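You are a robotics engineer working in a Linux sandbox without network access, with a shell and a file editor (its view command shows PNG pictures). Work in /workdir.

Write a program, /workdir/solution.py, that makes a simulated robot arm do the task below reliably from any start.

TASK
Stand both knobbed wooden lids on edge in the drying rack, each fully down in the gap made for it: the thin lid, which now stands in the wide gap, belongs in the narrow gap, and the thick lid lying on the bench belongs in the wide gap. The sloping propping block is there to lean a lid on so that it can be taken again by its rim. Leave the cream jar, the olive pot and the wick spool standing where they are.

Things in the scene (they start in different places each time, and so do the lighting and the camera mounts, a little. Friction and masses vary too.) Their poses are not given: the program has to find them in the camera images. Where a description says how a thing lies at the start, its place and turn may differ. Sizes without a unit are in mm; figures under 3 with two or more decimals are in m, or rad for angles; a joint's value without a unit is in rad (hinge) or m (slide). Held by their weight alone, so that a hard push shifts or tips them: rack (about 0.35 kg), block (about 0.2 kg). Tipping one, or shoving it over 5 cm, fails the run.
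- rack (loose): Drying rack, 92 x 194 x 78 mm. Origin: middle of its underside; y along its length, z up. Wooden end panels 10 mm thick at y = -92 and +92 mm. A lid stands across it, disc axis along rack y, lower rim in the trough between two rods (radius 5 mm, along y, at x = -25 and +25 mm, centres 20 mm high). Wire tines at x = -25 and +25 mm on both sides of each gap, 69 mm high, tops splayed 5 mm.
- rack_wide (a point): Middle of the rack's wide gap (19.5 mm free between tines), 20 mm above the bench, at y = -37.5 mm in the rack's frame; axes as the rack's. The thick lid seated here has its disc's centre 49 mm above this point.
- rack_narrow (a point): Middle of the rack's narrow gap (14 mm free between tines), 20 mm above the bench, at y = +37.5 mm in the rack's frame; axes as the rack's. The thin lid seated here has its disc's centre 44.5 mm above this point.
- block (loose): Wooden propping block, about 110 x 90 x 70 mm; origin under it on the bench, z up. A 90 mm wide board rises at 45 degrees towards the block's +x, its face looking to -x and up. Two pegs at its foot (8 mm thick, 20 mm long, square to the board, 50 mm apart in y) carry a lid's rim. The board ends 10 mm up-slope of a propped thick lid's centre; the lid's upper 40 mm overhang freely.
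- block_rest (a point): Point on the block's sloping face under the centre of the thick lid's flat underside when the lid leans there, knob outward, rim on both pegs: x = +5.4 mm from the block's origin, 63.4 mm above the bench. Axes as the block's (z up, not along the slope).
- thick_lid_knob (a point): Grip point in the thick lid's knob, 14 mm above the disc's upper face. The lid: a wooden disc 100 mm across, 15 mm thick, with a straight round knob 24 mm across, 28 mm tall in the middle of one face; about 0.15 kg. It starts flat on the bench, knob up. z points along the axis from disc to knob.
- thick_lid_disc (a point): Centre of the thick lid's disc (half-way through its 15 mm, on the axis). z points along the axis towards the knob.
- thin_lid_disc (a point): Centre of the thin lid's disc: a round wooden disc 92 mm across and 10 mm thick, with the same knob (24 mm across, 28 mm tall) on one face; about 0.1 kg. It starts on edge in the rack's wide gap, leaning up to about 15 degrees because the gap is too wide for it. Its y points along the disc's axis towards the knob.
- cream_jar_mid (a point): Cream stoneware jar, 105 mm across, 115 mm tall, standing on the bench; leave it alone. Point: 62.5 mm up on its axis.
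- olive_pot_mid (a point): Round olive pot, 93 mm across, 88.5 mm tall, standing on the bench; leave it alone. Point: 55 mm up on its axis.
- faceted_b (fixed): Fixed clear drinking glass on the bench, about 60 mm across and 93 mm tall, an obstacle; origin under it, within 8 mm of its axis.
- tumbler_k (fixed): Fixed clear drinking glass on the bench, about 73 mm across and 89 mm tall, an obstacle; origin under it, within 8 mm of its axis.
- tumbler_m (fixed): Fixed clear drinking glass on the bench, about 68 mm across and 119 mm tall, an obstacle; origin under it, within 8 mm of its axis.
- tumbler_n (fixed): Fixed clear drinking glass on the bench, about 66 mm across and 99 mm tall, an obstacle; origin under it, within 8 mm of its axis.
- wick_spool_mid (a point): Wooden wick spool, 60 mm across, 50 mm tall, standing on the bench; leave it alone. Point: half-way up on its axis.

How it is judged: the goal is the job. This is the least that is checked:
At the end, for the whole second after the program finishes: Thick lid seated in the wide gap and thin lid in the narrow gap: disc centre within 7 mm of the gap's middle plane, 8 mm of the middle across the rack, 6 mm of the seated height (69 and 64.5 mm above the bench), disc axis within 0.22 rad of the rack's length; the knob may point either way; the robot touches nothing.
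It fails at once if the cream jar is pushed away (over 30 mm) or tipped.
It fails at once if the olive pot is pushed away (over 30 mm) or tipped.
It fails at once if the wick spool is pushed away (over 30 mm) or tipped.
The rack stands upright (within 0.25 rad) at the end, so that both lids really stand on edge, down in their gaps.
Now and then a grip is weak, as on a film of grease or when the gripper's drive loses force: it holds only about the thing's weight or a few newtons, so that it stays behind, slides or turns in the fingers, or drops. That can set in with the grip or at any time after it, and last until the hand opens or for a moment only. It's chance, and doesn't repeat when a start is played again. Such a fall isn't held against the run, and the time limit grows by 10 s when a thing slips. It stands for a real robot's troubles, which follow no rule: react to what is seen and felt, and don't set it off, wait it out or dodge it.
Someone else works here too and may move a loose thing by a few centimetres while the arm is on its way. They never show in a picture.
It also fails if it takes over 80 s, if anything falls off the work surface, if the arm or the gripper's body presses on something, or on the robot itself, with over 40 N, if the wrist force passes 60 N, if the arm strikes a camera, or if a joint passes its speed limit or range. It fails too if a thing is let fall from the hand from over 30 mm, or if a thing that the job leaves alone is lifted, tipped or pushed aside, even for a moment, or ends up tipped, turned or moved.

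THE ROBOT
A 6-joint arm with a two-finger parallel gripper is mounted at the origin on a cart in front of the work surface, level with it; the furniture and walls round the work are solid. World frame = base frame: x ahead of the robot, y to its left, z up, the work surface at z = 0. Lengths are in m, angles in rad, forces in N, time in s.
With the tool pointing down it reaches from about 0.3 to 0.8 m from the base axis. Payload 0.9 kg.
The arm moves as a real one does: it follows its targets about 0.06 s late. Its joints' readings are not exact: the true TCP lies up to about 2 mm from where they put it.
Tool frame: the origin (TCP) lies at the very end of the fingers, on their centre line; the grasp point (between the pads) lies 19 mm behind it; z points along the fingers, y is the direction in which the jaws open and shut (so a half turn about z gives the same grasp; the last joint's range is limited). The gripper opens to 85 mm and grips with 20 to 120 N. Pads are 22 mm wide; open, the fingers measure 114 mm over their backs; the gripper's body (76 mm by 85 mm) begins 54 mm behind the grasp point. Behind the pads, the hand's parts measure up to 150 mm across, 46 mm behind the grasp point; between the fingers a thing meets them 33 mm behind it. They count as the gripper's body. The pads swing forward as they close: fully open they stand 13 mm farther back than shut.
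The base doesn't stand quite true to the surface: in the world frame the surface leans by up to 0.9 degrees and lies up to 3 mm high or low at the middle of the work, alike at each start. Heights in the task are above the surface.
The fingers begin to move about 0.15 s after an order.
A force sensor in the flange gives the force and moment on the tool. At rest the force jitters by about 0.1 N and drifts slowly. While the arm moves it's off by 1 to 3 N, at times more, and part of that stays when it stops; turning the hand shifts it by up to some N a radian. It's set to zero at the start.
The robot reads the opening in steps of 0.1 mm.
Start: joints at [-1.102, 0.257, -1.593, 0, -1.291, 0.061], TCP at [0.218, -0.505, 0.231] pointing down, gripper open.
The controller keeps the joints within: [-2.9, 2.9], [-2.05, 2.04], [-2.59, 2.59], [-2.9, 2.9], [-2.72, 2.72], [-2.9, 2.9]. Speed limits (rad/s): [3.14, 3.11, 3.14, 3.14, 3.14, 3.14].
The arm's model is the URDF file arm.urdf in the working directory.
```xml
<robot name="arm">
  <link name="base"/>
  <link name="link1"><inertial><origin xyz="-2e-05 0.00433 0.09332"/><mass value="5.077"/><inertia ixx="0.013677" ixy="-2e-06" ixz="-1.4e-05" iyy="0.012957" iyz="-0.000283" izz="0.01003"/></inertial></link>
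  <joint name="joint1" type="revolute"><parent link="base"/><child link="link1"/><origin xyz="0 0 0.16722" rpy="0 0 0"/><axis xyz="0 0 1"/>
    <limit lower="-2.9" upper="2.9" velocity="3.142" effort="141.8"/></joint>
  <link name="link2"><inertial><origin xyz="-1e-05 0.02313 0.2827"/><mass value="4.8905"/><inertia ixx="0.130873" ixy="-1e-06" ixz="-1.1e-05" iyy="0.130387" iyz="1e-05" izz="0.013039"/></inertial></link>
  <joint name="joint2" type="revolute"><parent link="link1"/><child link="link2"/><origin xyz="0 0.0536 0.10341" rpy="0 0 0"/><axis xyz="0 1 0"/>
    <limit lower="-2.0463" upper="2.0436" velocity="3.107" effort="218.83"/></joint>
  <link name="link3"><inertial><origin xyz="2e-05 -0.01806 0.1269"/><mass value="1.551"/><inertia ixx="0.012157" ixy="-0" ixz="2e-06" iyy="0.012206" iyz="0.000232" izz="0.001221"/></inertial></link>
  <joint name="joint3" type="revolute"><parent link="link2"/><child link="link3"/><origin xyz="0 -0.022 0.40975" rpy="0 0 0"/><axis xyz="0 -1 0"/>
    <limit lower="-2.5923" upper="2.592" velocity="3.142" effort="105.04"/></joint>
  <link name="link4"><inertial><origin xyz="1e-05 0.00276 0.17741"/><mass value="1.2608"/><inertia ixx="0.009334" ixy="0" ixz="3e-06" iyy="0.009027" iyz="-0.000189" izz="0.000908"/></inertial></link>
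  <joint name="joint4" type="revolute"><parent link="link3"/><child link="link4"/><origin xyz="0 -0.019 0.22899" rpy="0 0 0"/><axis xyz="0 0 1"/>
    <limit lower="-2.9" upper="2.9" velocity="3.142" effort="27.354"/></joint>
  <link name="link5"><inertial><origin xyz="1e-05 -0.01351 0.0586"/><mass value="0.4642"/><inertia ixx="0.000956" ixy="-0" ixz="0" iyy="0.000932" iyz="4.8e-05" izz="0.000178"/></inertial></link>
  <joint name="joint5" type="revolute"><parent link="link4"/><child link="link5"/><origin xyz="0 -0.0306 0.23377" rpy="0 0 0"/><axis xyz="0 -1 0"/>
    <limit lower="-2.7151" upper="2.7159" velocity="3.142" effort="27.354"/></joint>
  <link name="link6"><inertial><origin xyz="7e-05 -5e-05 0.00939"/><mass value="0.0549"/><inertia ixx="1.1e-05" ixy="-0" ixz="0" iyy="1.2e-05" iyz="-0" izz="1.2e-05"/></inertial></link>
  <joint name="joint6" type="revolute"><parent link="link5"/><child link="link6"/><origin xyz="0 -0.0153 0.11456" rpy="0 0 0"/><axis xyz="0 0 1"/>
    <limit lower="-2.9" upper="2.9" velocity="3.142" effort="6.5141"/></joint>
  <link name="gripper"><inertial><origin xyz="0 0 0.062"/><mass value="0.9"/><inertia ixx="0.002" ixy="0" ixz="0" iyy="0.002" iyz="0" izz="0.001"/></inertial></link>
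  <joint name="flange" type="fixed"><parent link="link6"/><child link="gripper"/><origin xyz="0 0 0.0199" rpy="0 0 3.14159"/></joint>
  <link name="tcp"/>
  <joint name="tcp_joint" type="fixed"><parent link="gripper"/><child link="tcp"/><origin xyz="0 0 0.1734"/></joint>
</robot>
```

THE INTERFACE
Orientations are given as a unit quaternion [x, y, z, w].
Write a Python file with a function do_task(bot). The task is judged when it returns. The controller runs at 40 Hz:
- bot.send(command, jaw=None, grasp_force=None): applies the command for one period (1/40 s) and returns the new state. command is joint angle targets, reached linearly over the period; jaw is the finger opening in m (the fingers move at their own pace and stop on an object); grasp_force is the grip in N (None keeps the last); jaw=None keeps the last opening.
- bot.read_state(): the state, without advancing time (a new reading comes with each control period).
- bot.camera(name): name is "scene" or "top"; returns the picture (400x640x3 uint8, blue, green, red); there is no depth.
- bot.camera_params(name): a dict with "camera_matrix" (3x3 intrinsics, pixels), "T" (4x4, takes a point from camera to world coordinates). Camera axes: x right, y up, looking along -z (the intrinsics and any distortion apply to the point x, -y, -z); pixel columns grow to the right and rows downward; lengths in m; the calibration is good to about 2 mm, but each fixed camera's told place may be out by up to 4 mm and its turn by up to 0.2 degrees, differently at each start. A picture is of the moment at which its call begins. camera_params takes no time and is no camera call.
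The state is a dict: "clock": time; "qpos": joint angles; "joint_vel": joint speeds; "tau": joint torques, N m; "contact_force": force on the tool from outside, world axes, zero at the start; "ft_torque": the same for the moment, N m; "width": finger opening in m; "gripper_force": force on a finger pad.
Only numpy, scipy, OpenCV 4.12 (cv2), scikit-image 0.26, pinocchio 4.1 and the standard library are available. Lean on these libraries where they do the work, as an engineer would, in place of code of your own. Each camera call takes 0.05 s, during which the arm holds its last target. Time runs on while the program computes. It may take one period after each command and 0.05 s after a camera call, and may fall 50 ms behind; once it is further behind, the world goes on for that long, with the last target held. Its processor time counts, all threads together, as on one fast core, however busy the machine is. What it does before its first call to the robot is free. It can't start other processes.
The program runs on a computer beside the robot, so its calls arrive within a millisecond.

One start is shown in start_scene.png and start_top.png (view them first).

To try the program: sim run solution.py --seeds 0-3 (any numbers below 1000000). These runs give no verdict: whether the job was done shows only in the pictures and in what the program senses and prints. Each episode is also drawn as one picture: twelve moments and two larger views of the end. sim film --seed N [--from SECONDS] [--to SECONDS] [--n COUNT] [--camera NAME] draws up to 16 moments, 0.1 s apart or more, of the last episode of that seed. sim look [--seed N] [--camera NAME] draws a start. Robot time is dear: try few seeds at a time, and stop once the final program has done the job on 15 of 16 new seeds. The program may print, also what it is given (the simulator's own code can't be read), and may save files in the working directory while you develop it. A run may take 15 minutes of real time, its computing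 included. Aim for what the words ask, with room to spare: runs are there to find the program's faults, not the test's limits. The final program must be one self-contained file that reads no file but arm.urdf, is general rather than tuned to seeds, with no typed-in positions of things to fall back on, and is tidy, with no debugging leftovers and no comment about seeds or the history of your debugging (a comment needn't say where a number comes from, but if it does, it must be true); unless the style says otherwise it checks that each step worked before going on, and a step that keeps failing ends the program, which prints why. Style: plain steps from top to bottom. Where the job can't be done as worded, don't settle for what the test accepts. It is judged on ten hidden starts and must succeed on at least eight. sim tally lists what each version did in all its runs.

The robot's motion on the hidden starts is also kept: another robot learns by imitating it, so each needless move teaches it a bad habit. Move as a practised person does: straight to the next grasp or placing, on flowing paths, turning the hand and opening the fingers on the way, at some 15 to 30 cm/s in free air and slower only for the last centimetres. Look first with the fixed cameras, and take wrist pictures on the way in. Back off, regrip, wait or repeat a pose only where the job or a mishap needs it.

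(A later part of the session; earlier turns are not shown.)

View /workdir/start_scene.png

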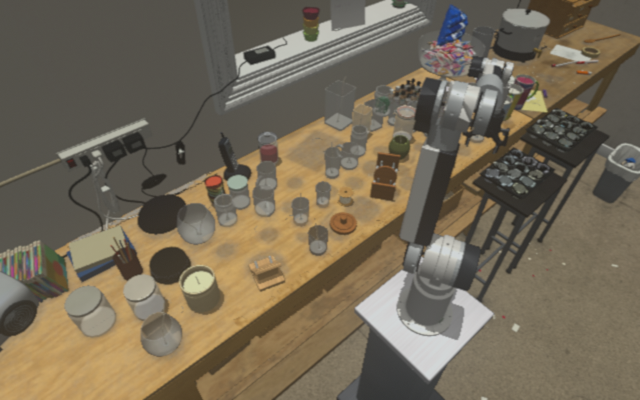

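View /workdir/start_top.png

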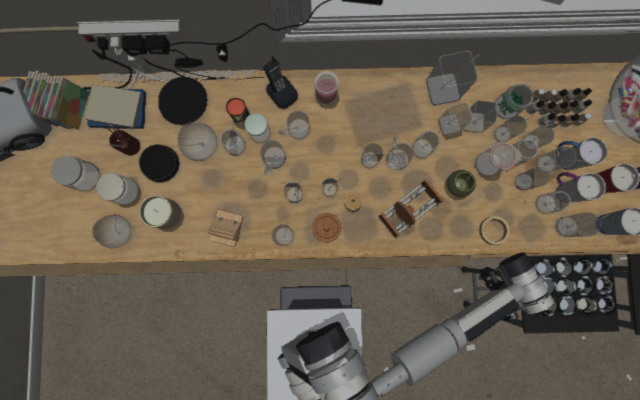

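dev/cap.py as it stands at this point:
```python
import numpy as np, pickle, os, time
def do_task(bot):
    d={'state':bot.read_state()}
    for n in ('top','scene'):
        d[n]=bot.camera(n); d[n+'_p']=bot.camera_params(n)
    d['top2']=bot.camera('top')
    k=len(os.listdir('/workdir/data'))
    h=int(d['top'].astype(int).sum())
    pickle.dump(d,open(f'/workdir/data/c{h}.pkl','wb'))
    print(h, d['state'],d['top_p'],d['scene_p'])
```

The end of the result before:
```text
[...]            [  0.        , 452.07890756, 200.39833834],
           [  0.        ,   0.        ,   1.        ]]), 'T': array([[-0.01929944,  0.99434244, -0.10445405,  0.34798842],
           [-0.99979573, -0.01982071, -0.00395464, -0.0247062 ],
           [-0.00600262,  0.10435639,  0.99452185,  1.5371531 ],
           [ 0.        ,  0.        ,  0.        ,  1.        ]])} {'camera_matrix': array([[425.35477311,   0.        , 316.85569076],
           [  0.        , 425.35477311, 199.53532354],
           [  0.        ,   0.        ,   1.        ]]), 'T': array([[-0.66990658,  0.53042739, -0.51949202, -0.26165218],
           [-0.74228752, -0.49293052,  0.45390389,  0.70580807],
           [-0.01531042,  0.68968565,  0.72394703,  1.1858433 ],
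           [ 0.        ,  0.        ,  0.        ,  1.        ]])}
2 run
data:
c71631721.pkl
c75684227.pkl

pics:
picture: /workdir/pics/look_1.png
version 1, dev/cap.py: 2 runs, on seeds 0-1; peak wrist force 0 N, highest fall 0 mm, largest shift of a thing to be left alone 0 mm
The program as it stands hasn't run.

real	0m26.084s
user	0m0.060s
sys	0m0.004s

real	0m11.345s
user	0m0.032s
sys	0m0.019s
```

```bash
cd /workdir; cat > dev/cap.py <<'E'
import numpy as np, pickle, os, time
def do_task(bot):
    d={'state':bot.read_state()}
    for n in ('top','scene'):
        d[n]=bot.camera(n); d[n+'_p']=bot.camera_params(n)
    d['top2']=bot.camera('top')
    h=int(d['top'].astype(int).sum())
    pickle.dump(d,open(f'/workdir/data/c{h}.pkl','wb'))
    print('H',h)
E
time sim run dev/cap.py --seeds 2-15 > /tmp/cap.log; cat /tmp/cap.log | head; python3 - <<'E'
import re,os
t=open('/tmp/cap.log').read()
for s,h in re.findall(r'seed (\d+):.*?H (\d+)',t,re.S): os.rename(f'data/c{h}.pkl',f'data/s{s}.pkl')
os.rename('data/c75684227.pkl','data/s0.pkl');os.rename('data/c71631721.pkl','data/s1.pkl')
import pickle,cv2,numpy as np
for k in range(2):
  ims=[pickle.load(open(f'data/s{s}.pkl','rb'))['top'][100:290,130:560] for s in range(k*8,k*8+8)]
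  ims=[cv2.resize(i,None,fx=2.2,fy=2.2,interpolation=cv2.INTER_CUBIC) for i in ims]
  cv2.imwrite(f'/tmp/m{k}.png',np.vstack([np.hstack(ims[i:i+2]) for i in range(0,8,2)]))
E
ls pics
```

View /workdir/pics/look_1.png

View /tmp/m0.png

View /tmp/m1.png

```text
seed 2: ran (1.45 s)
  peaks (forces smoothed over 0.04 s; joint_speed as a share of its limit): {'wrist_N': 0.02, 'joint_speed': 0.0}
  printed:
    H 74129025
seed 3: ran (1.45 s)
  peaks (forces smoothed over 0.04 s; joint_speed as a share of its limit): {'wrist_N': 0.02, 'joint_speed': 0.0}
  printed:
    H 74243127
seed 4: ran (1.45 s)
  peaks (forces smoothed over 0.04 s; joint_speed as a share of its limit): {'wrist_N': 0.02, 'joint_speed': 0.0}
look_1.png

real	1m6.931s
user	0m0.035s
sys	0m0.011s
```

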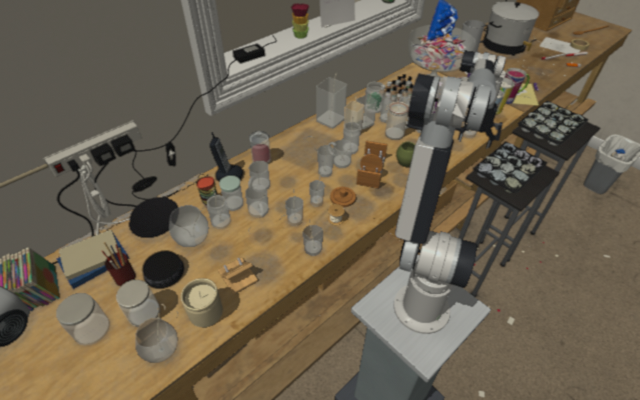

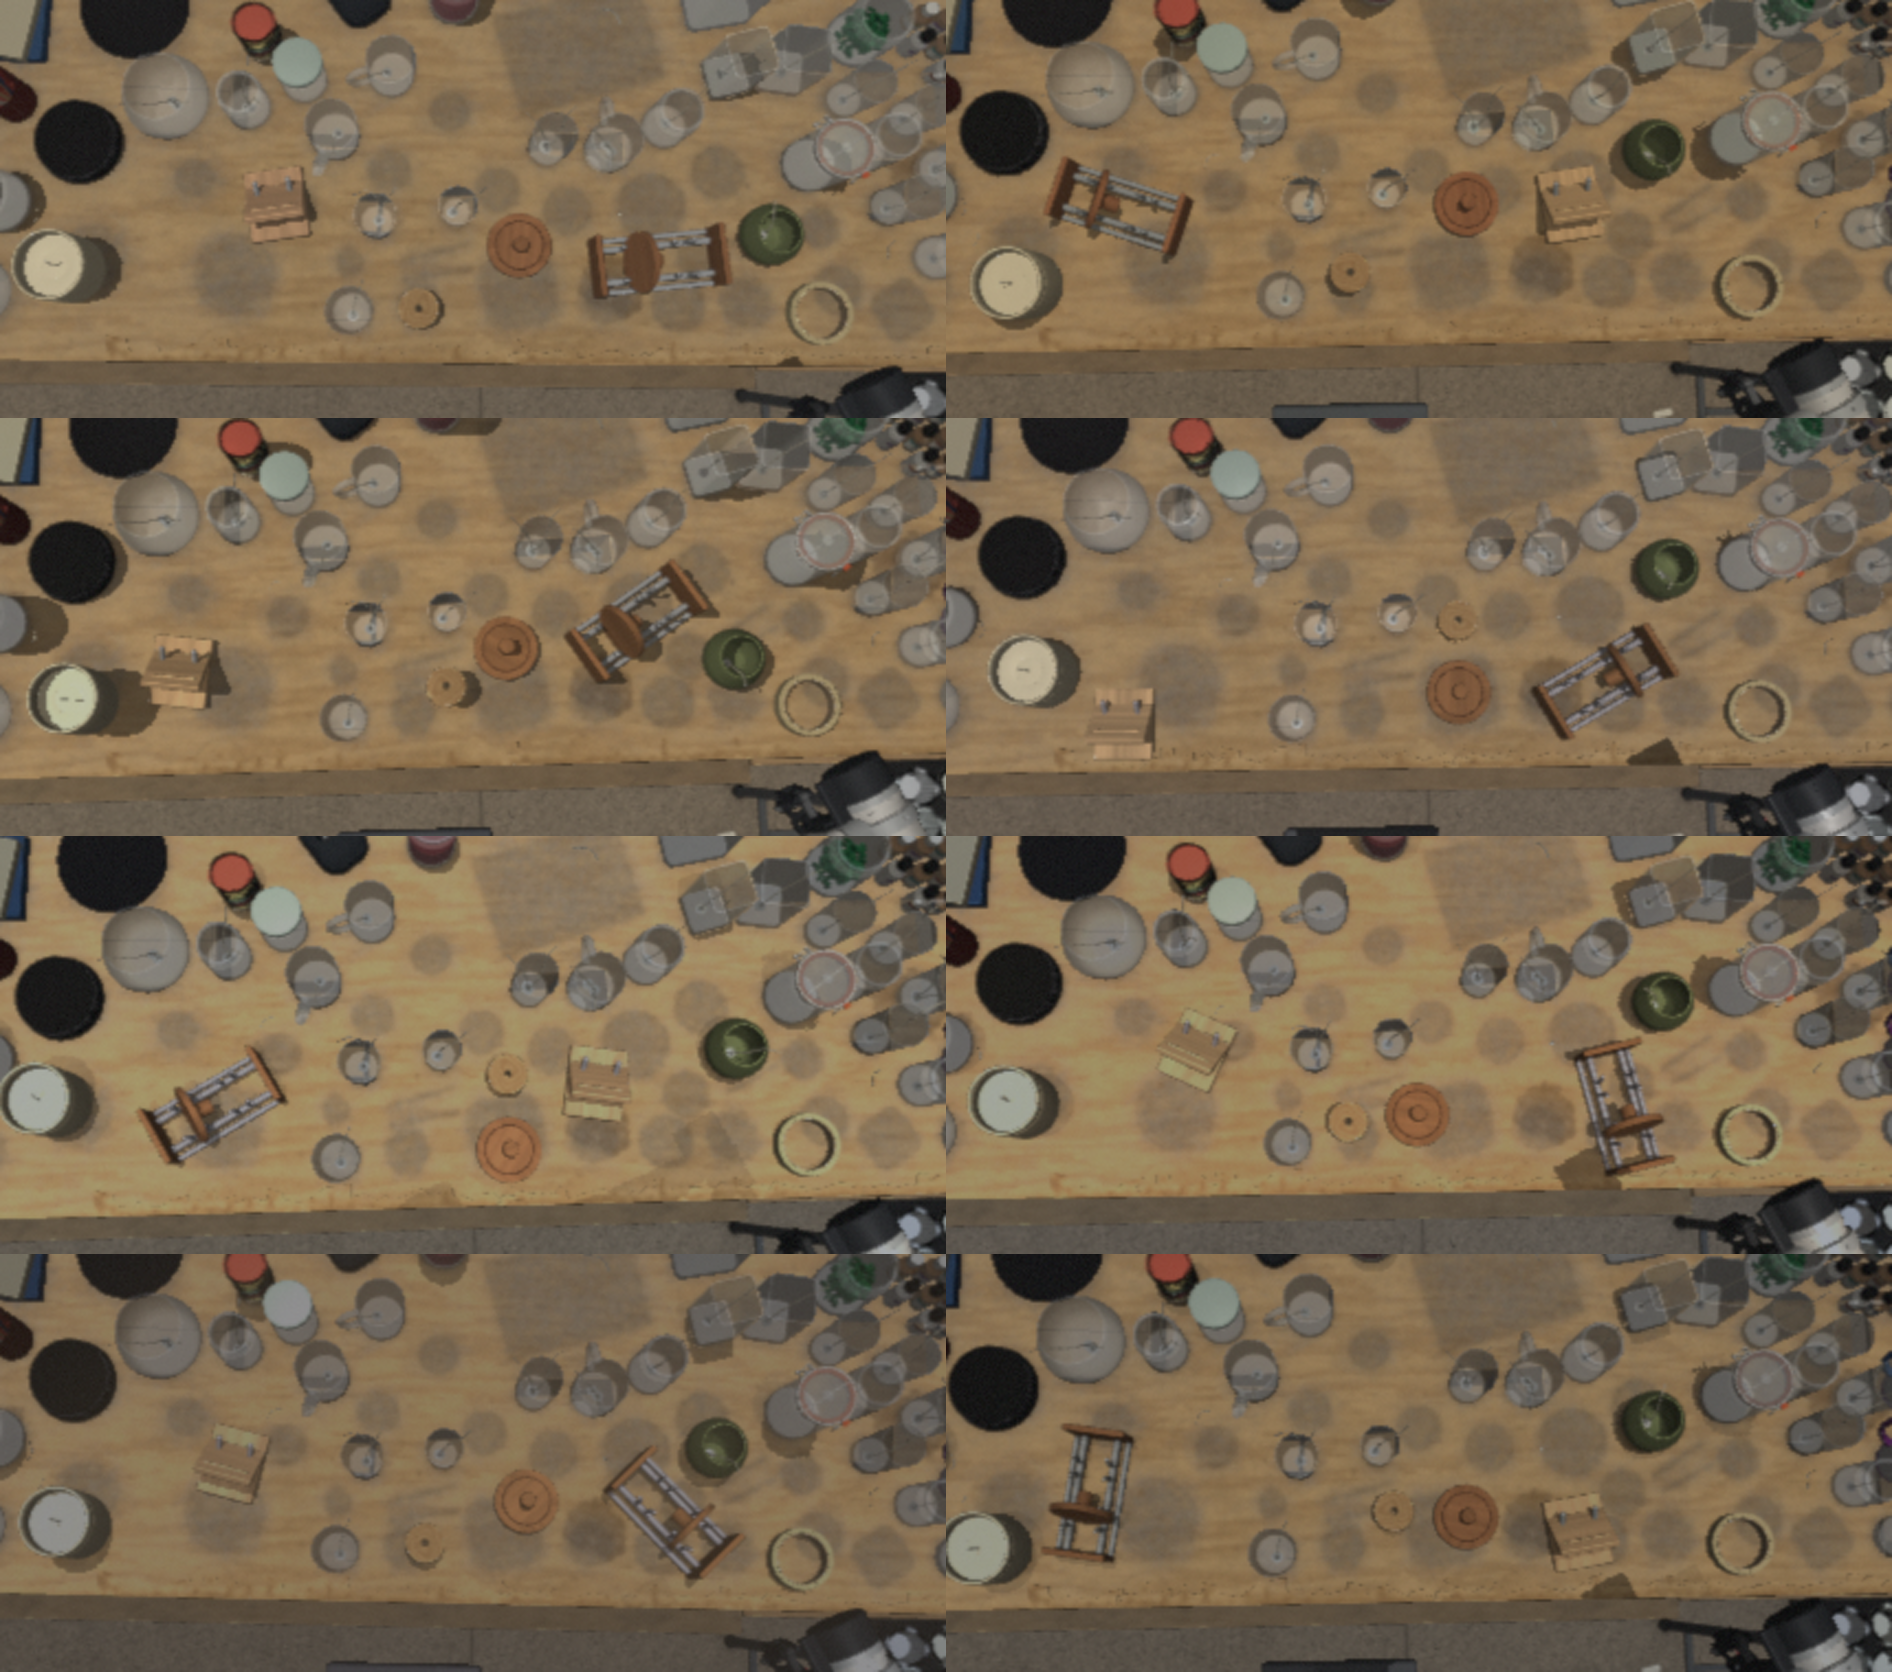

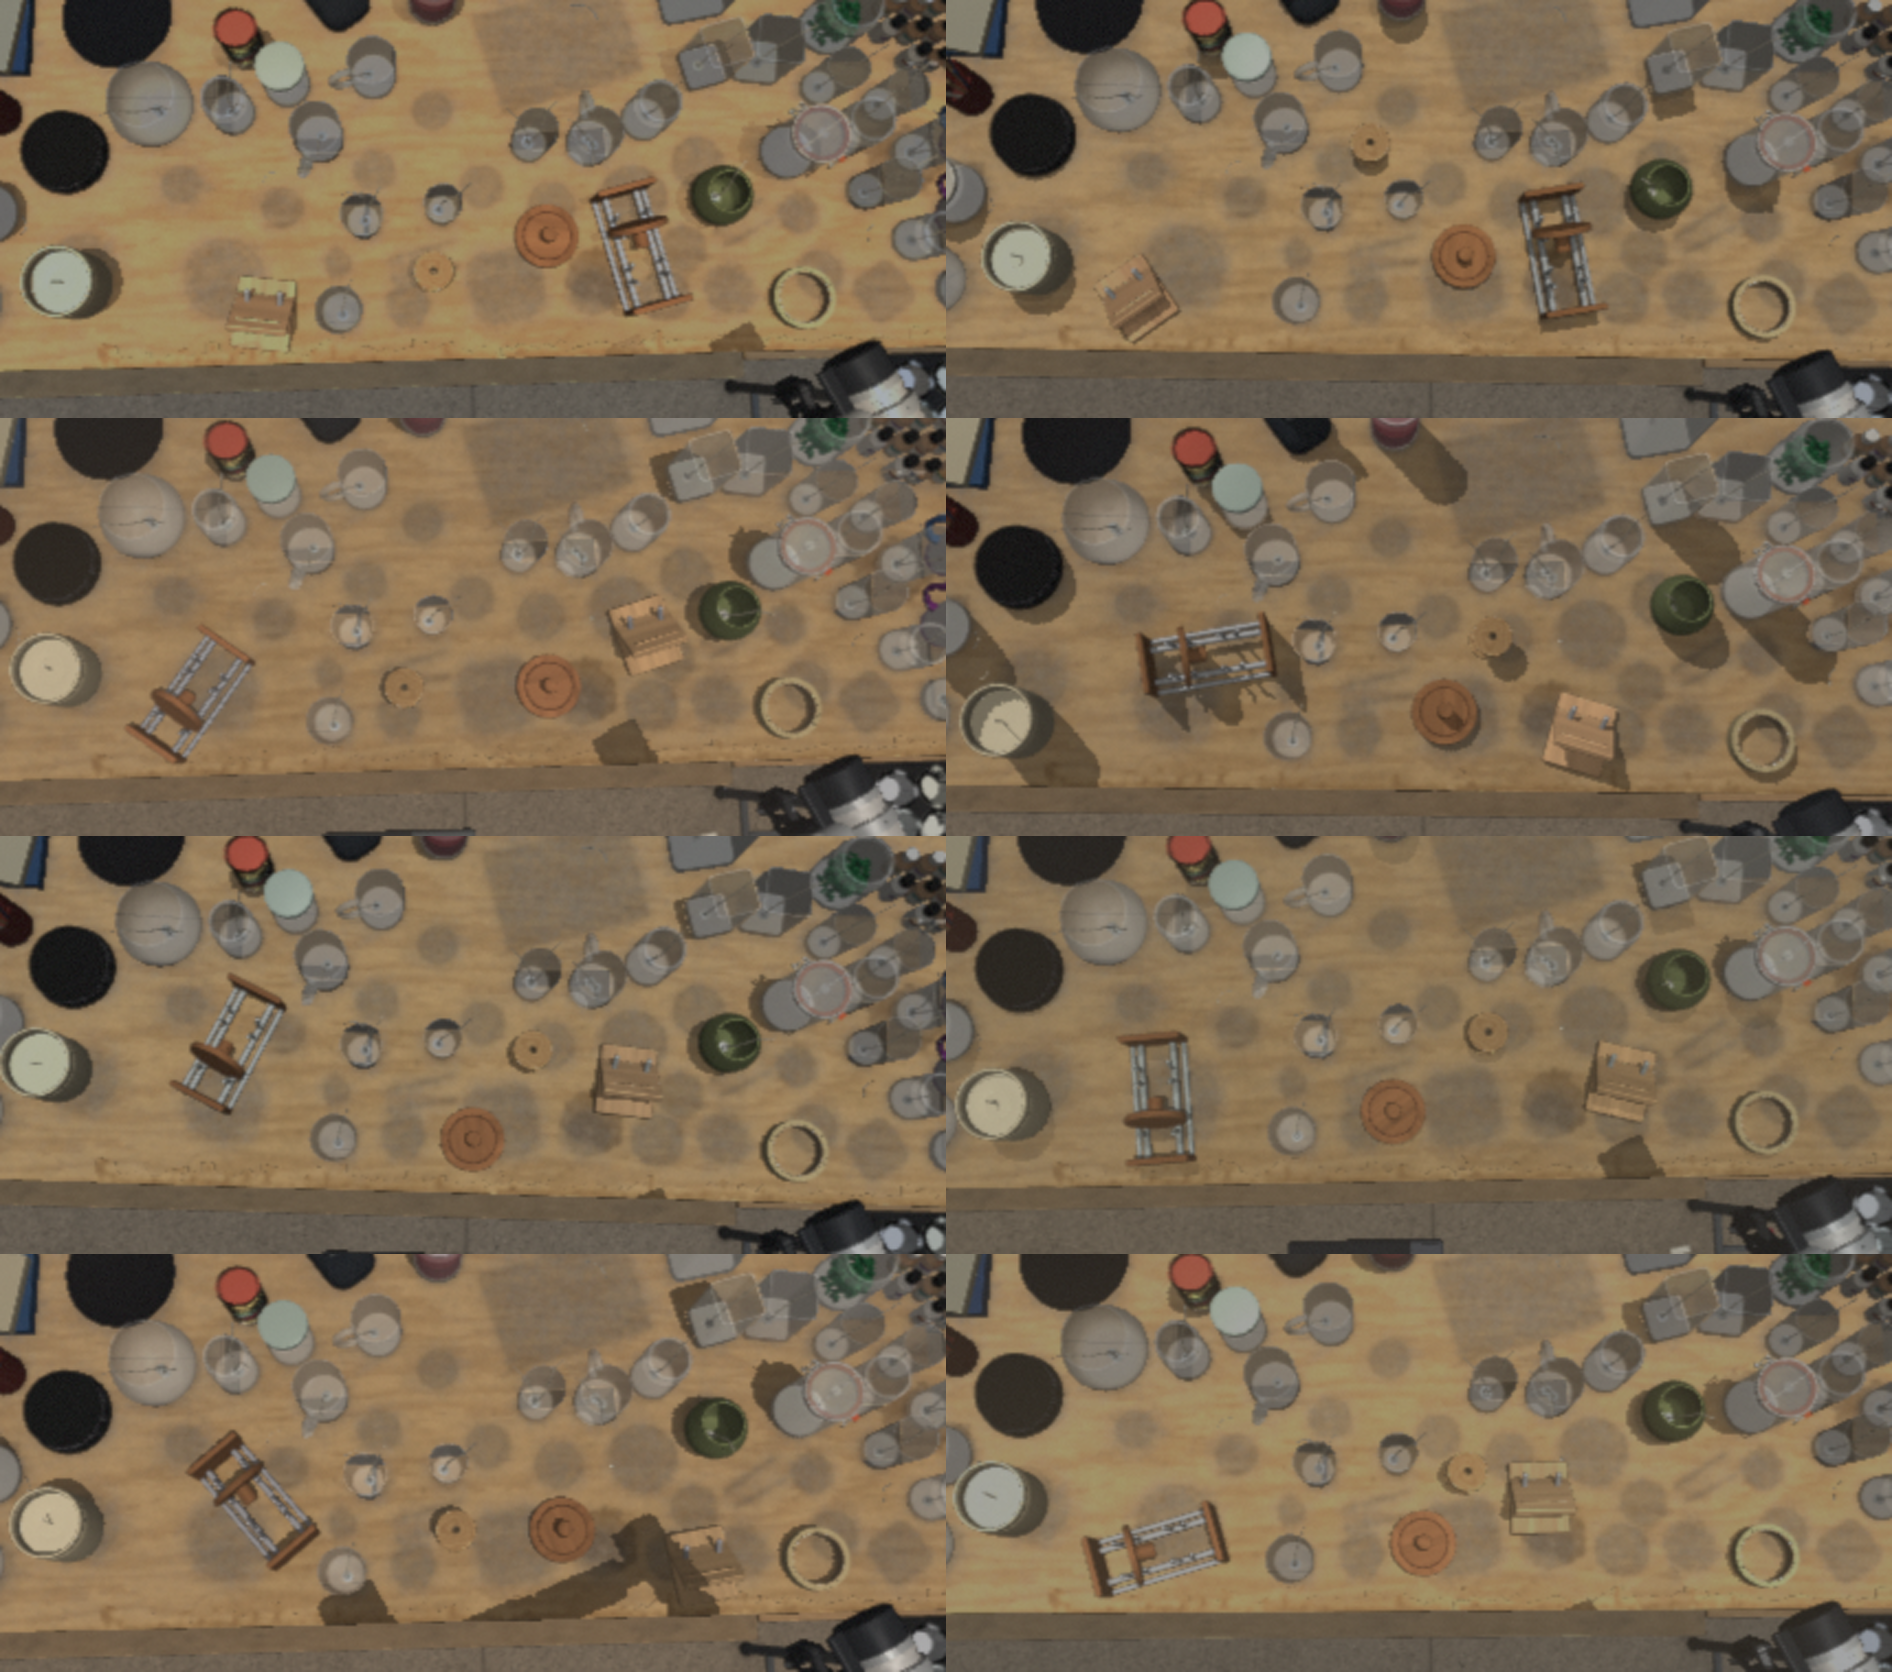

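```bash
cd /workdir; cat > dev/common.py <<'E'
import pickle,cv2,numpy as np
def load(s): return pickle.load(open(f'/workdir/data/s{s}.pkl','rb'))
def proj(p,P):
    T=p['T'];K=p['camera_matrix'];c=(np.asarray(P,float)-T[:3,3])@T[:3,:3]
    return np.stack([K[0,2]+K[0,0]*c[...,0]/-c[...,2],K[1,2]+K[1,1]*c[...,1]/c[...,2]],-1)
def back(p,uv,z):
    T=p['T'];K=p['camera_matrix'];d=T[:3,:3]@np.array([(uv[0]-K[0,2])/K[0,0],-(uv[1]-K[1,2])/K[1,1],-1]);return T[:3,3]+d*(z-T[2,3])/d[2]
# rough picks from the montage
B={0:(277,203),1:(1572,203),2:(182,670),3:(1121,722),4:(597,1082),5:(1197,1048),6:(232,1463),7:(1578,1530),8:(262,313),9:(1136,297),10:(647,633),11:(1583,733),12:(628,1080),13:(1622,1080),14:(705,1555),15:(1540,1497)}
R={0:(660,262),1:(1118,207),2:(640,622),3:(1605,682),4:(212,1105),5:(1622,1107),6:(672,1512),7:(1090,1492),8:(640,246),9:(1562,252),10:(190,693),11:(1205,657),12:(228,1044),13:(1157,1098),14:(253,1500),15:(1156,1549)}
def pick(D,s,z=.04):
    u,v=D[s];return back(load(s)['top_p'],(130+u%946/2.2,100+v%418/2.2),z)
def crop(im,uv,r,f):
    u,v=np.round(uv).astype(int);return cv2.resize(im[v-r:v+r,u-r:u+r],None,fx=f,fy=f,interpolation=cv2.INTER_CUBIC)
E
cd dev; python3 - <<'E'
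from common import *
for nm,D,r,f in(('b',B,26,9),('r',R,39,6)):
  rows=[]
  for ss in ([0,1,3,5],[9,11,14,15]):
    for c in('top','scene'):
      rows.append(np.hstack([crop(load(s)[c],proj(load(s)[c+'_p'],pick(D,s)),r,f) for s in ss]))
  cv2.imwrite(f'/tmp/{nm}.png',np.clip(np.vstack(rows)*1.3,0,255).astype(np.uint8))
for s in range(16): print(s,pick(B,s).round(3),pick(R,s).round(3), (load(s)['top'].astype(float)-load(s)['top2']).std())
E
```

View /tmp/b.png

View /tmp/r.png

```text
0 [0.564 0.208 0.04 ] [ 0.475 -0.372  0.04 ] 1.2052978686373157
1 [ 0.526 -0.342  0.04 ] [0.534 0.347 0.04 ] 1.2562647558833802
2 [0.483 0.346 0.04 ] [ 0.536 -0.362  0.04 ] 1.2411747820668142
3 [0.395 0.354 0.04 ] [ 0.446 -0.385  0.04 ] 1.2252312118375606
4 [ 0.495 -0.298  0.04 ] [0.479 0.283 0.04 ] 1.2536330895938352
5 [0.546 0.236 0.04 ] [ 0.442 -0.416  0.04 ] 1.2845072897319838
6 [0.529 0.26  0.04 ] [ 0.467 -0.419  0.04 ] 1.2638725255514944
7 [ 0.426 -0.363  0.04 ] [0.495 0.37  0.04 ] 1.340043823101913
8 [0.395 0.212 0.04 ] [ 0.481 -0.367  0.04 ] 1.245735953562252
9 [0.407 0.344 0.04 ] [ 0.482 -0.308  0.04 ] 1.2605750645024845
10 [ 0.519 -0.395  0.04 ] [0.447 0.313 0.04 ] 1.1545742281590183
11 [ 0.401 -0.346  0.04 ] [0.51  0.224 0.04 ] 1.2432933828199557
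12 [ 0.499 -0.351  0.04 ] [0.54  0.269 0.04 ] 1.2535210936136383
13 [ 0.467 -0.401  0.04 ] [0.454 0.302 0.04 ] 1.1576213607050772
14 [ 0.407 -0.441  0.04 ] [0.507 0.235 0.04 ] 1.1942847760233102
15 [ 0.487 -0.276  0.04 ] [0.413 0.302 0.04 ] 1.1733530928248423
```

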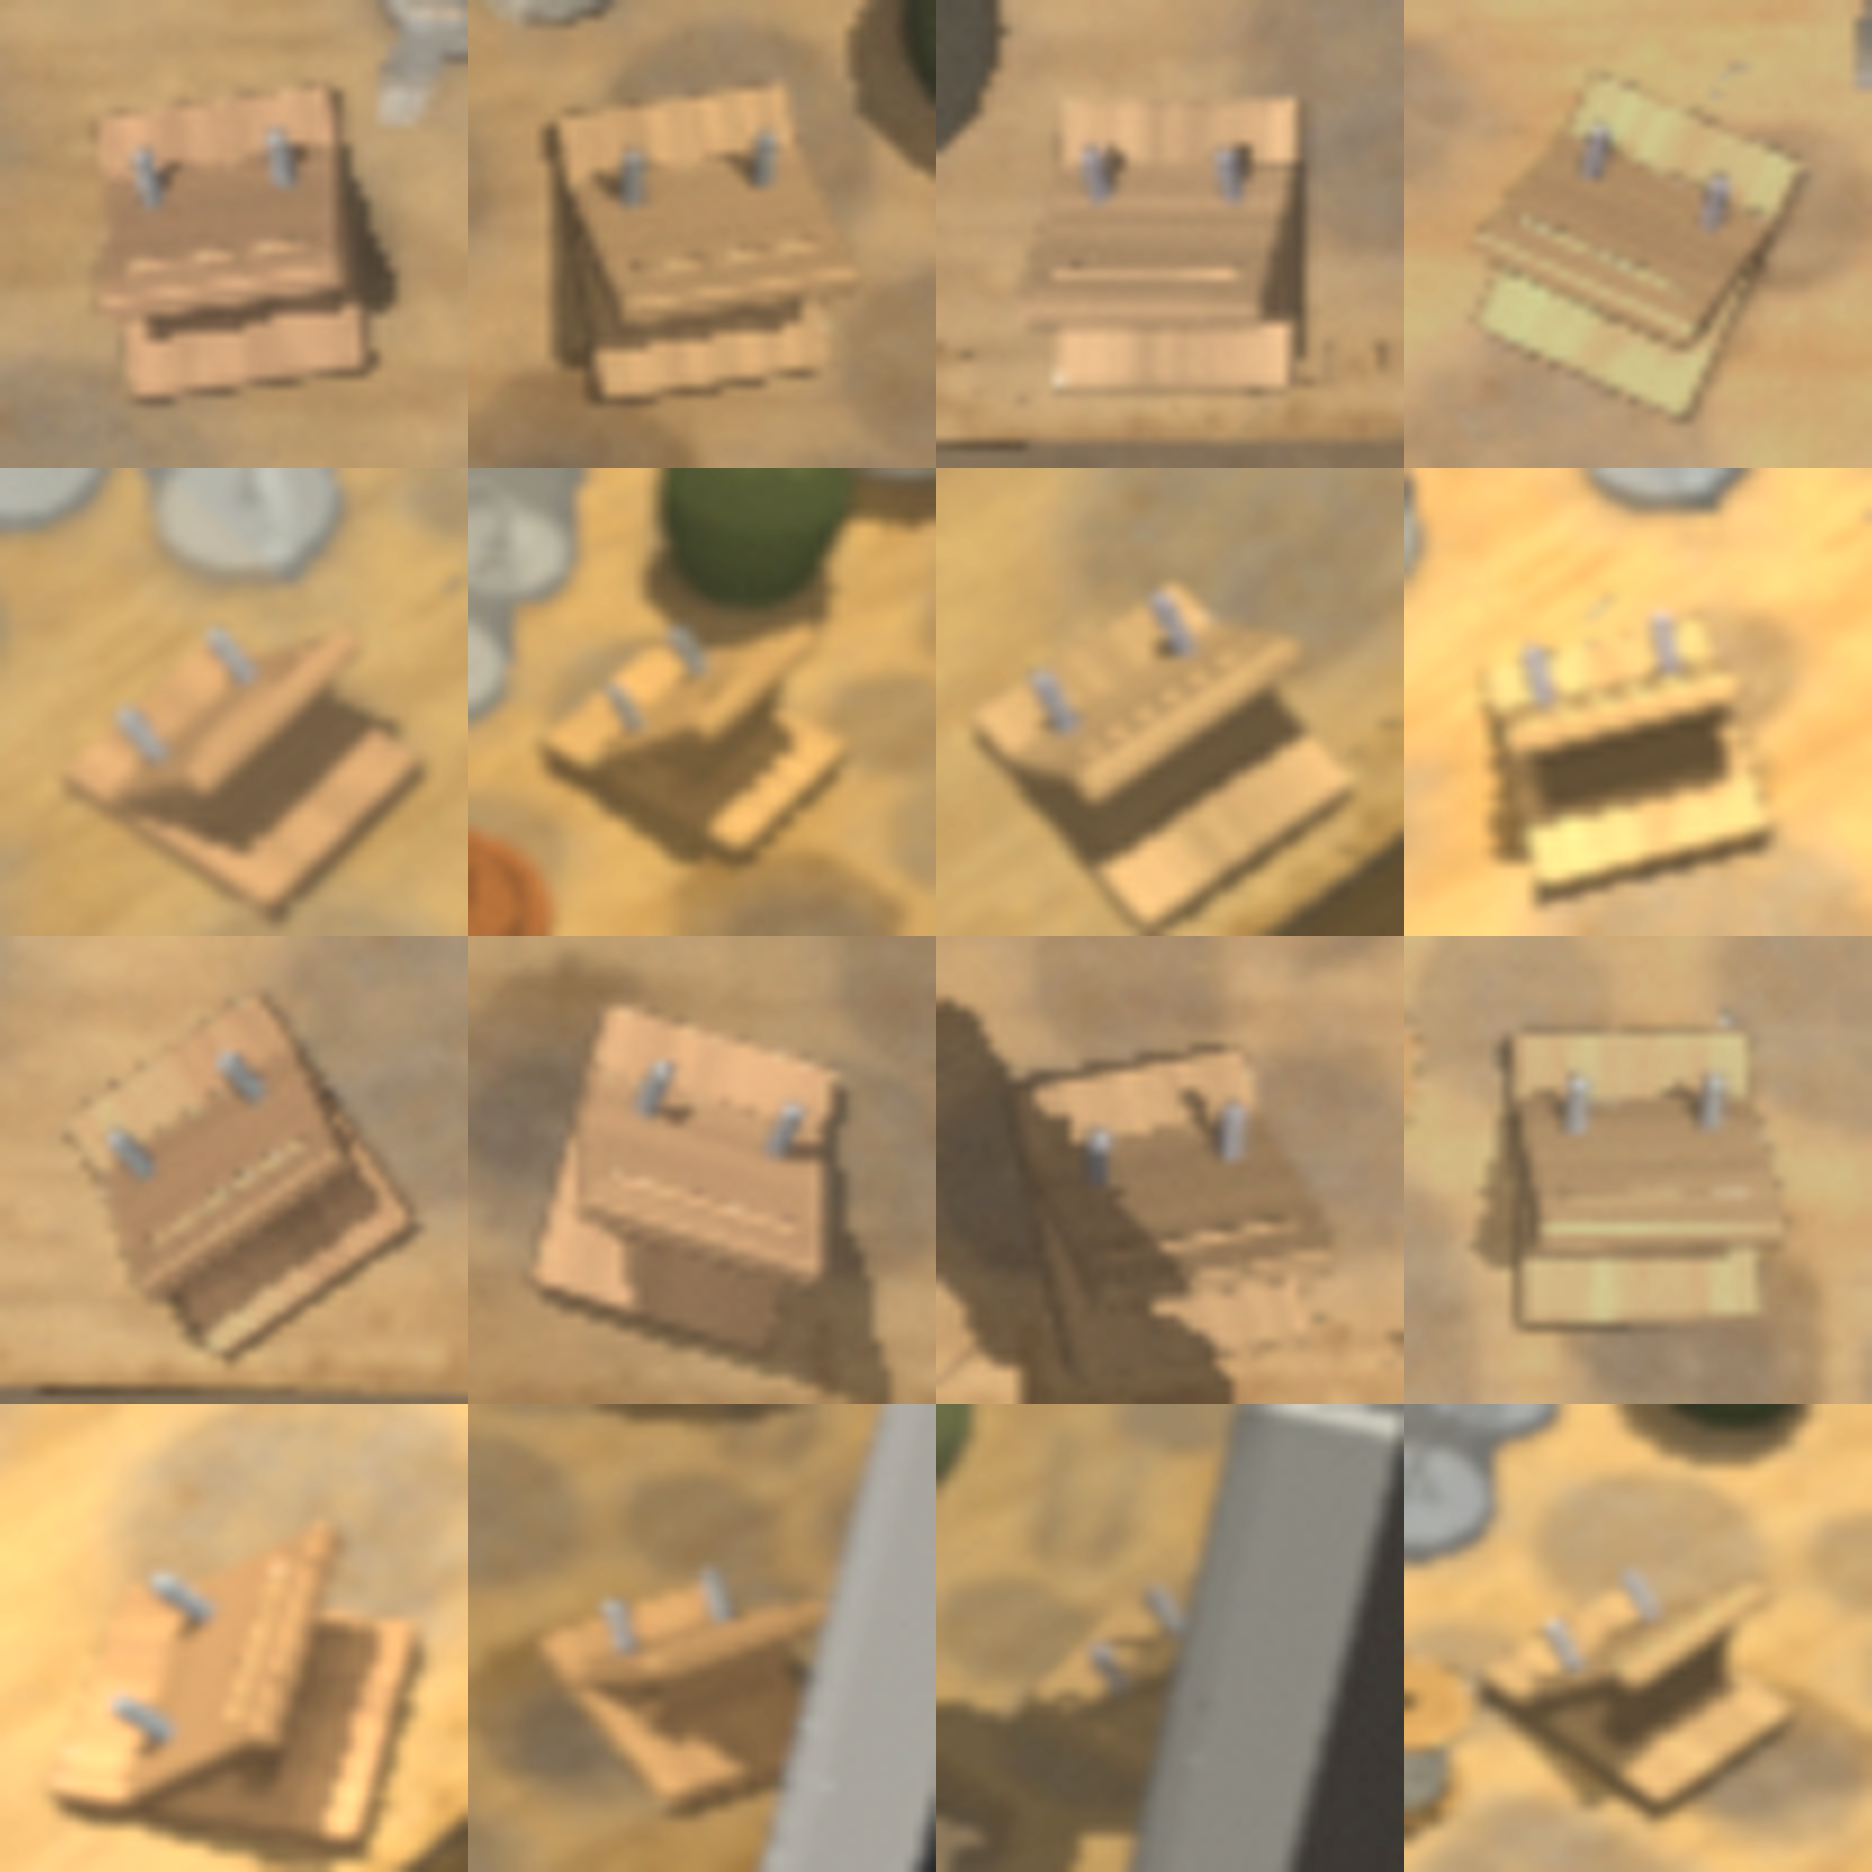

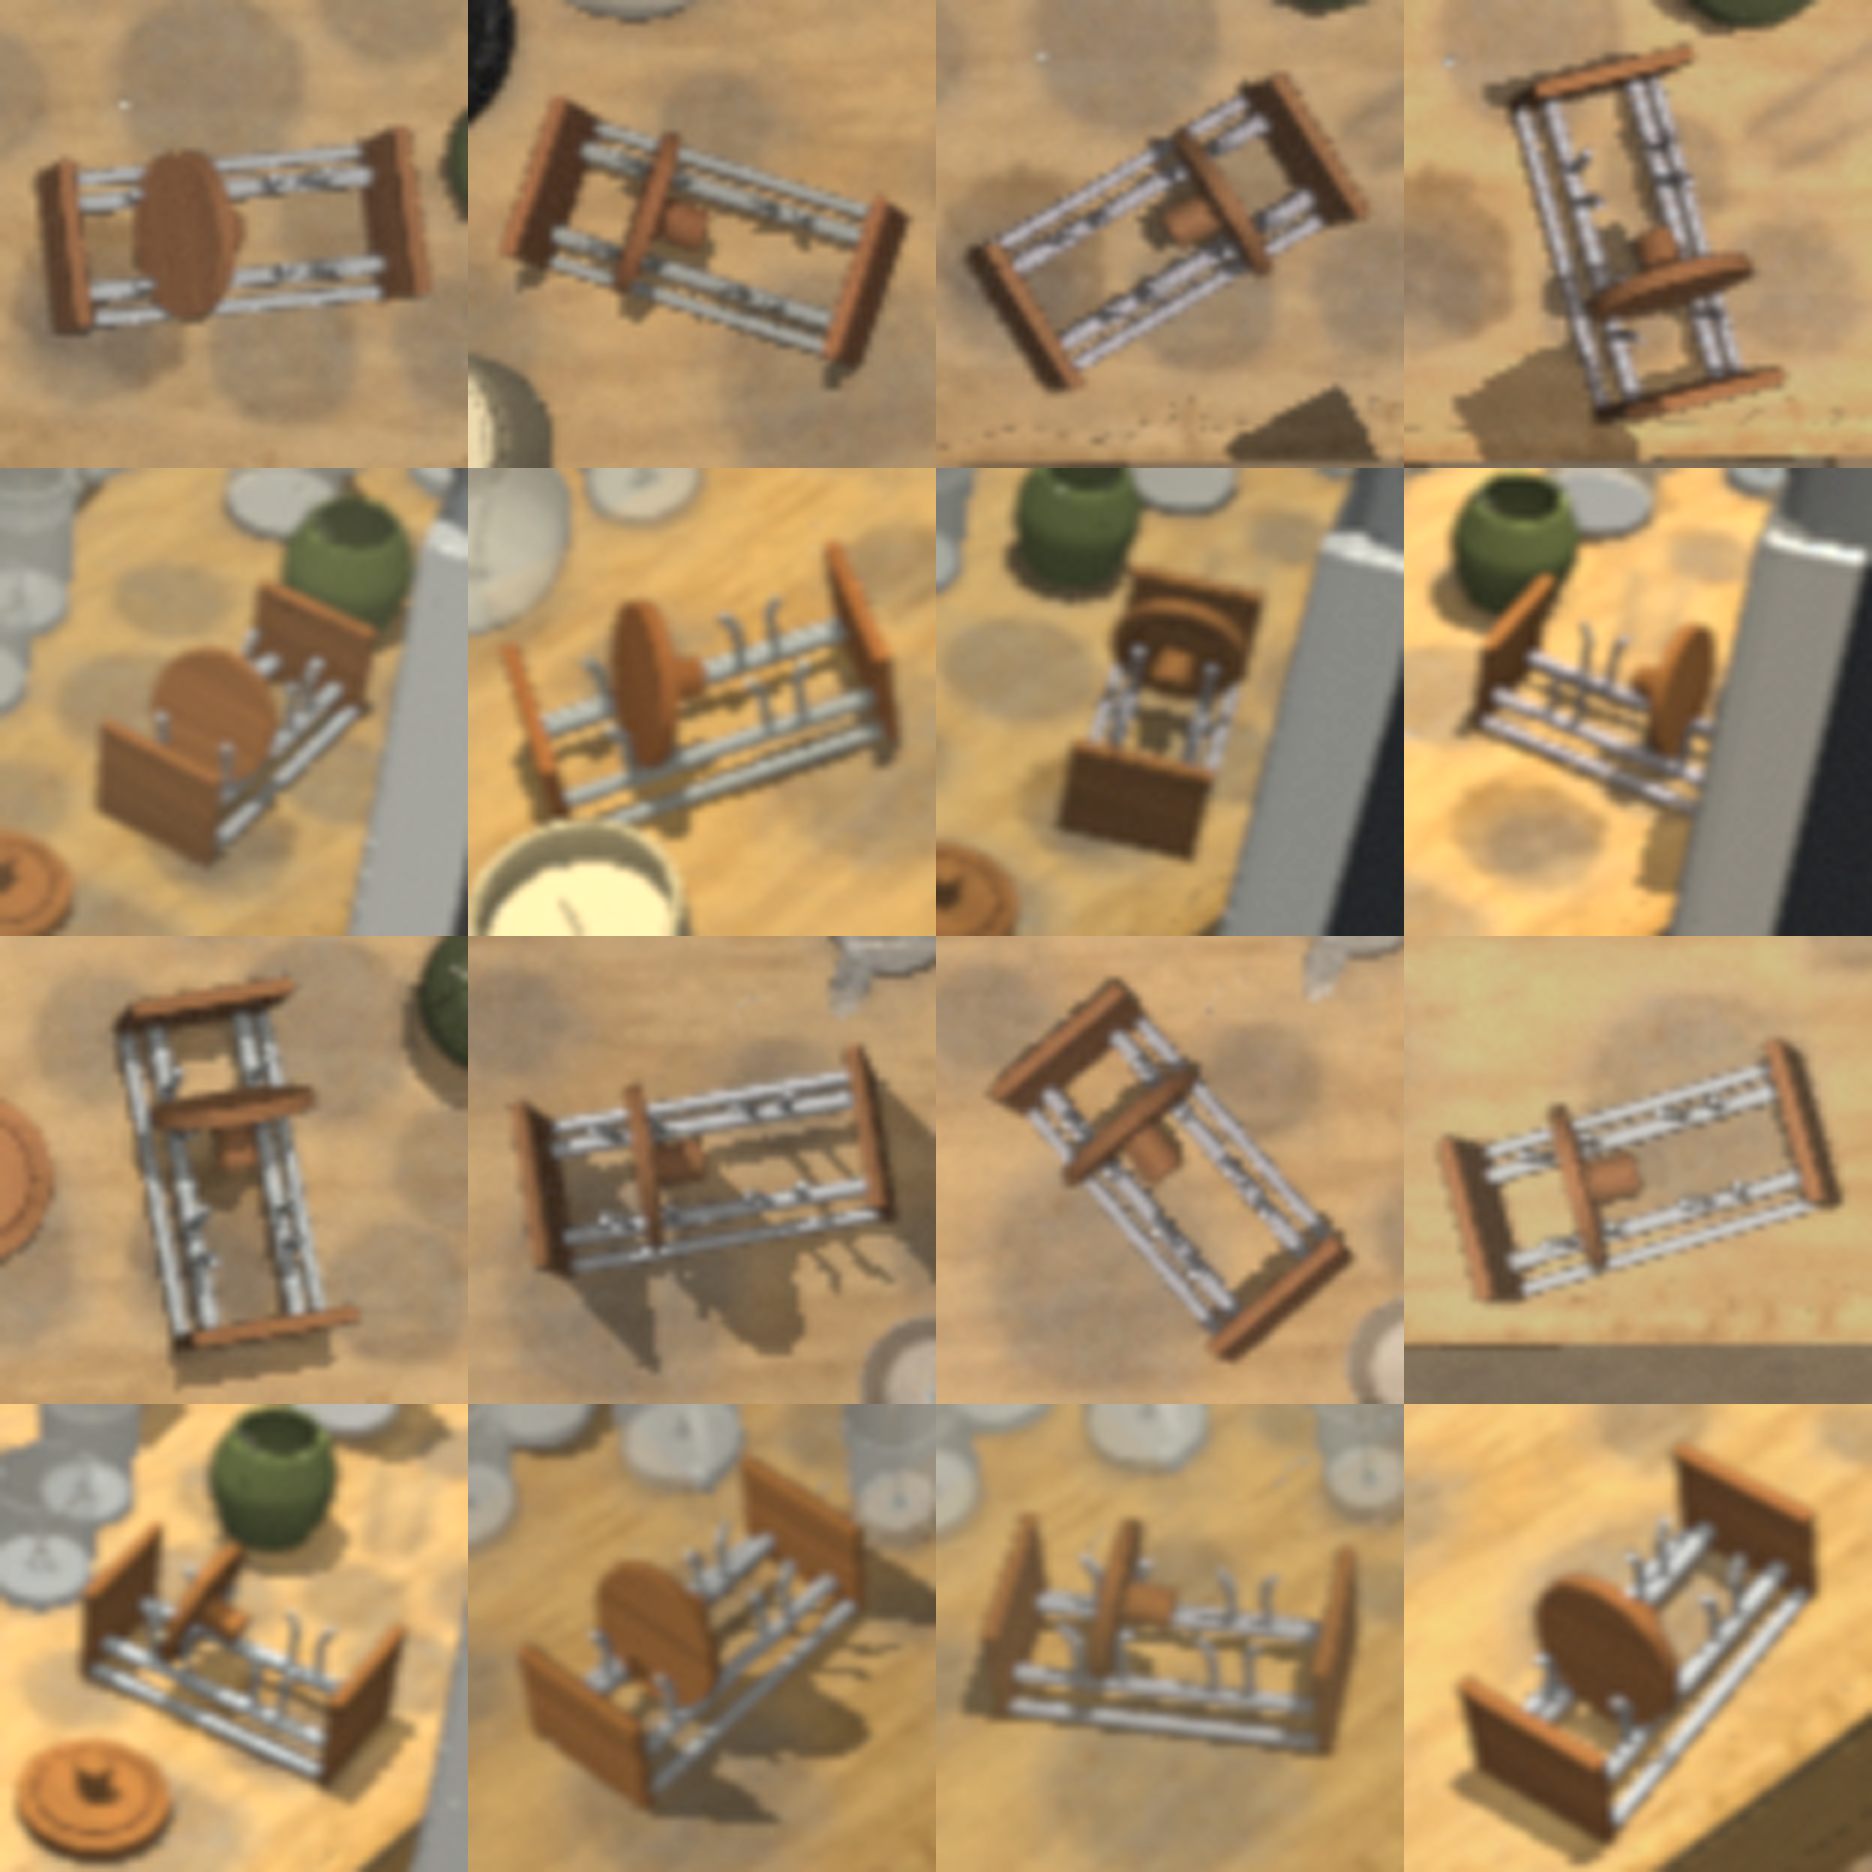

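```bash
cd /workdir/dev; python3 - <<'E'
from common import *
p=load(0)['top_p']
for u,v in [(210,300),(540,335),(680,195),(450,120),(165,215),(730,335)]:
    print(back(p,(130+u/2.2,100+v/2.2),0).round(3))
E
cat > touch.py <<'E'
import numpy as np, pinocchio as pin, pickle, time
m=pin.buildModelFromUrdf('arm.urdf');d=m.createData();F=m.getFrameId('tcp')
def fk(q):
    pin.framesForwardKinematics(m,d,q);return d.oMf[F].copy()
def ik(M,q):
    q=q.copy()
    for i in range(50):
        e=pin.log6(fk(q).actInv(M)).vector
        if np.abs(e).max()<1e-6:break
        J=pin.computeFrameJacobian(m,d,q,F);dq=J.T@np.linalg.solve(J@J.T+1e-5*np.eye(6),e);q+=dq*min(1,.4/np.abs(dq).max())
    return q
def do_task(bot):
    log=[];pics=[]
    s=bot.read_state();q=s['qpos'].copy();R=np.array([[0,1,0],[1,0,0],[0,0,-1.]])
    print(fk(q))
    if (fk(q).rotation[:,0]@R[:,0])<0:R=R@np.diag([-1,-1,1.])
    def send(qq,**k):
        nonlocal q,s
        q=qq;s=bot.send(qq,**k);log.append((qq,s))
    def go(p,T,**k):
        q0=q;q1=ik(pin.SE3(R,np.array(p)),q)
        for t in np.linspace(0,1,int(T*40))[1:]:send(q0+(q1-q0)*t*t*(3-2*t),**k)
    def pic(): pics.append(dict(s=s,top=bot.camera('top'),scene=bot.camera('scene'),top_p=bot.camera_params('top'),scene_p=bot.camera_params('scene')))
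    for x,y in [(.385,-.19),(.58,-.40),(.69,-.06),(.42,.31),(.56,.37)]:
        go([x,y,.19],1.6,jaw=0.04 );pic()
        go([x,y,.1],.6,jaw=0.0);go([x,y,.014],.8)
        for i in range(8):send(q)
        pic()
        f0=s['contact_force'].copy();z=.014;tr=[]
        while z>-.012:
            z-=.0003;send(ik(pin.SE3(R,np.array([x,y,z])),q));tr.append((z,fk(s['qpos']).translation[2],s['contact_force'][2]-f0[2]))
            if tr[-1][2]>3:break
        for i in range(6):send(q);tr.append((z,fk(s['qpos']).translation[2],s['contact_force'][2]-f0[2]))
        print(x,y,f0.round(2),(np.array(tr[-12:])*[1e3,1e3,1]).round(2).tolist())
        go([x,y,.19],1.)
    for j in(.085,.04,.01):
        for i in range(40):send(q,jaw=j)
        pic()
    t=time.process_time();a=np.random.rand(200,200)
    pickle.dump((log,pics),open('/workdir/data/touch.pkl','wb'))
E
cd ..; time sim run dev/touch.py --seeds 0; ls pics
```

```text
[0.417 0.315 0.   ]
[ 0.366 -0.195  0.   ]
[ 0.584 -0.416  0.   ]
[ 0.703 -0.057  0.   ]
[0.55 0.39 0.  ]
[ 0.367 -0.486  0.   ]
seed 0: ran (32.97 s, 0.09 s of it while the program computed)
  peaks (forces smoothed over 0.04 s; joint_speed as a share of its limit): {'wrist_N': 24.9, 'joint_speed': 0.33}
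  printed:
      R =
        0.396584    -0.917998 -0.000442381
       -0.917998    -0.396584    0.0010296
     -0.00112061 -2.21704e-06    -0.999999
      p =  0.218019 -0.504622  0.230744
    
    0.385 -0.19 [ 3.57 -1.4   0.04] [[-1.6, -1.07, 0.24], [-1.9, -1.37, 0.17], [-2.2, -1.68, 0.03], [-2.5, -1.97, 0.36], [-2.8, -2.27, 0.27], [-3.1, -2.45, 14.61], [-3.1, -2.5, 24.9], [-3.1, -2.51, 24.74], [-3.1, -2.51, 24.77], [-3.1, -2.51, 24.74], [-3.1, -2.51, 24.82], [-3.1, -2.51, 24.79]]
    0.58 -0.4 [ 2.88 -1.36  0.32] [[-3.1, -2.58, 0.23], [-3.4, -2.88, 0.34], [-3.7, -3.17, 0.39], [-4.0, -3.47, 0.34], [-4.3, -3.77, 0.19], [-4.6, -3.92, 6.9], [-4.6, -3.95, 10.61], [-4.6, -3.95, 10.56], [-4.6, -3.96, 10.6], [-4.6, -3.96, 10.48], [-4.6, -3.95, 10.59], [-4.6, -3.96, 10.69]]
    0.69 -0.06 [ 3.32 -1.    0.41] [[1.1, 1.65, 0.04], [0.8, 1.34, -0.19], [0.5, 1.05, 0.12], [0.2, 0.75, 0.11], [-0.1, 0.44, -0.13], [-0.4, 0.3, 6.77], [-0.4, 0.27, 10.55], [-0.4, 0.26, 10.38], [-0.4, 0.27, 10.35], [-0.4, 0.26, 10.24], [-0.4, 0.26, 10.49], [-0.4, 0.27, 10.42]]
    0.42 0.31 [ 3.33 -1.13  0.28] [[3.8, 4.4, -0.19], [3.5, 4.09, 0.15], [3.2, 3.78, -0.14], [2.9, 3.47, -0.06], [2.6, 3.17, 0.2], [2.3, 3.03, 12.12], [2.3, 2.99, 18.14], [2.3, 2.99, 17.55], [2.3, 2.99, 17.81], [2.3, 2.99, 17.82], [2.3, 2.99, 17.79], [2.3, 2.99, 18.03]]
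    0.56 0.37 [ 3.22 -1.04  0.41] [[5.0, 5.71, -0.13], [4.7, 5.39, -0.09], [4.4, 5.07, -0.21], [4.1, 4.75, -0.28], [3.8, 4.44, -0.39], [3.5, 4.28, 7.27], [3.5, 4.24, 11.36], [3.5, 4.24, 11.39], [3.5, 4.24, 11.28], [3.5, 4.25, 11.06], [3.5, 4.25, 11.29], [3.5, 4.25, 11.17]]
seed 0 drawn, picture: /workdir/pics/film_17_0.png
1 run
film_17_0.png
look_1.png

real	1m48.967s
user	0m0.050s
sys	0m0.018s
```

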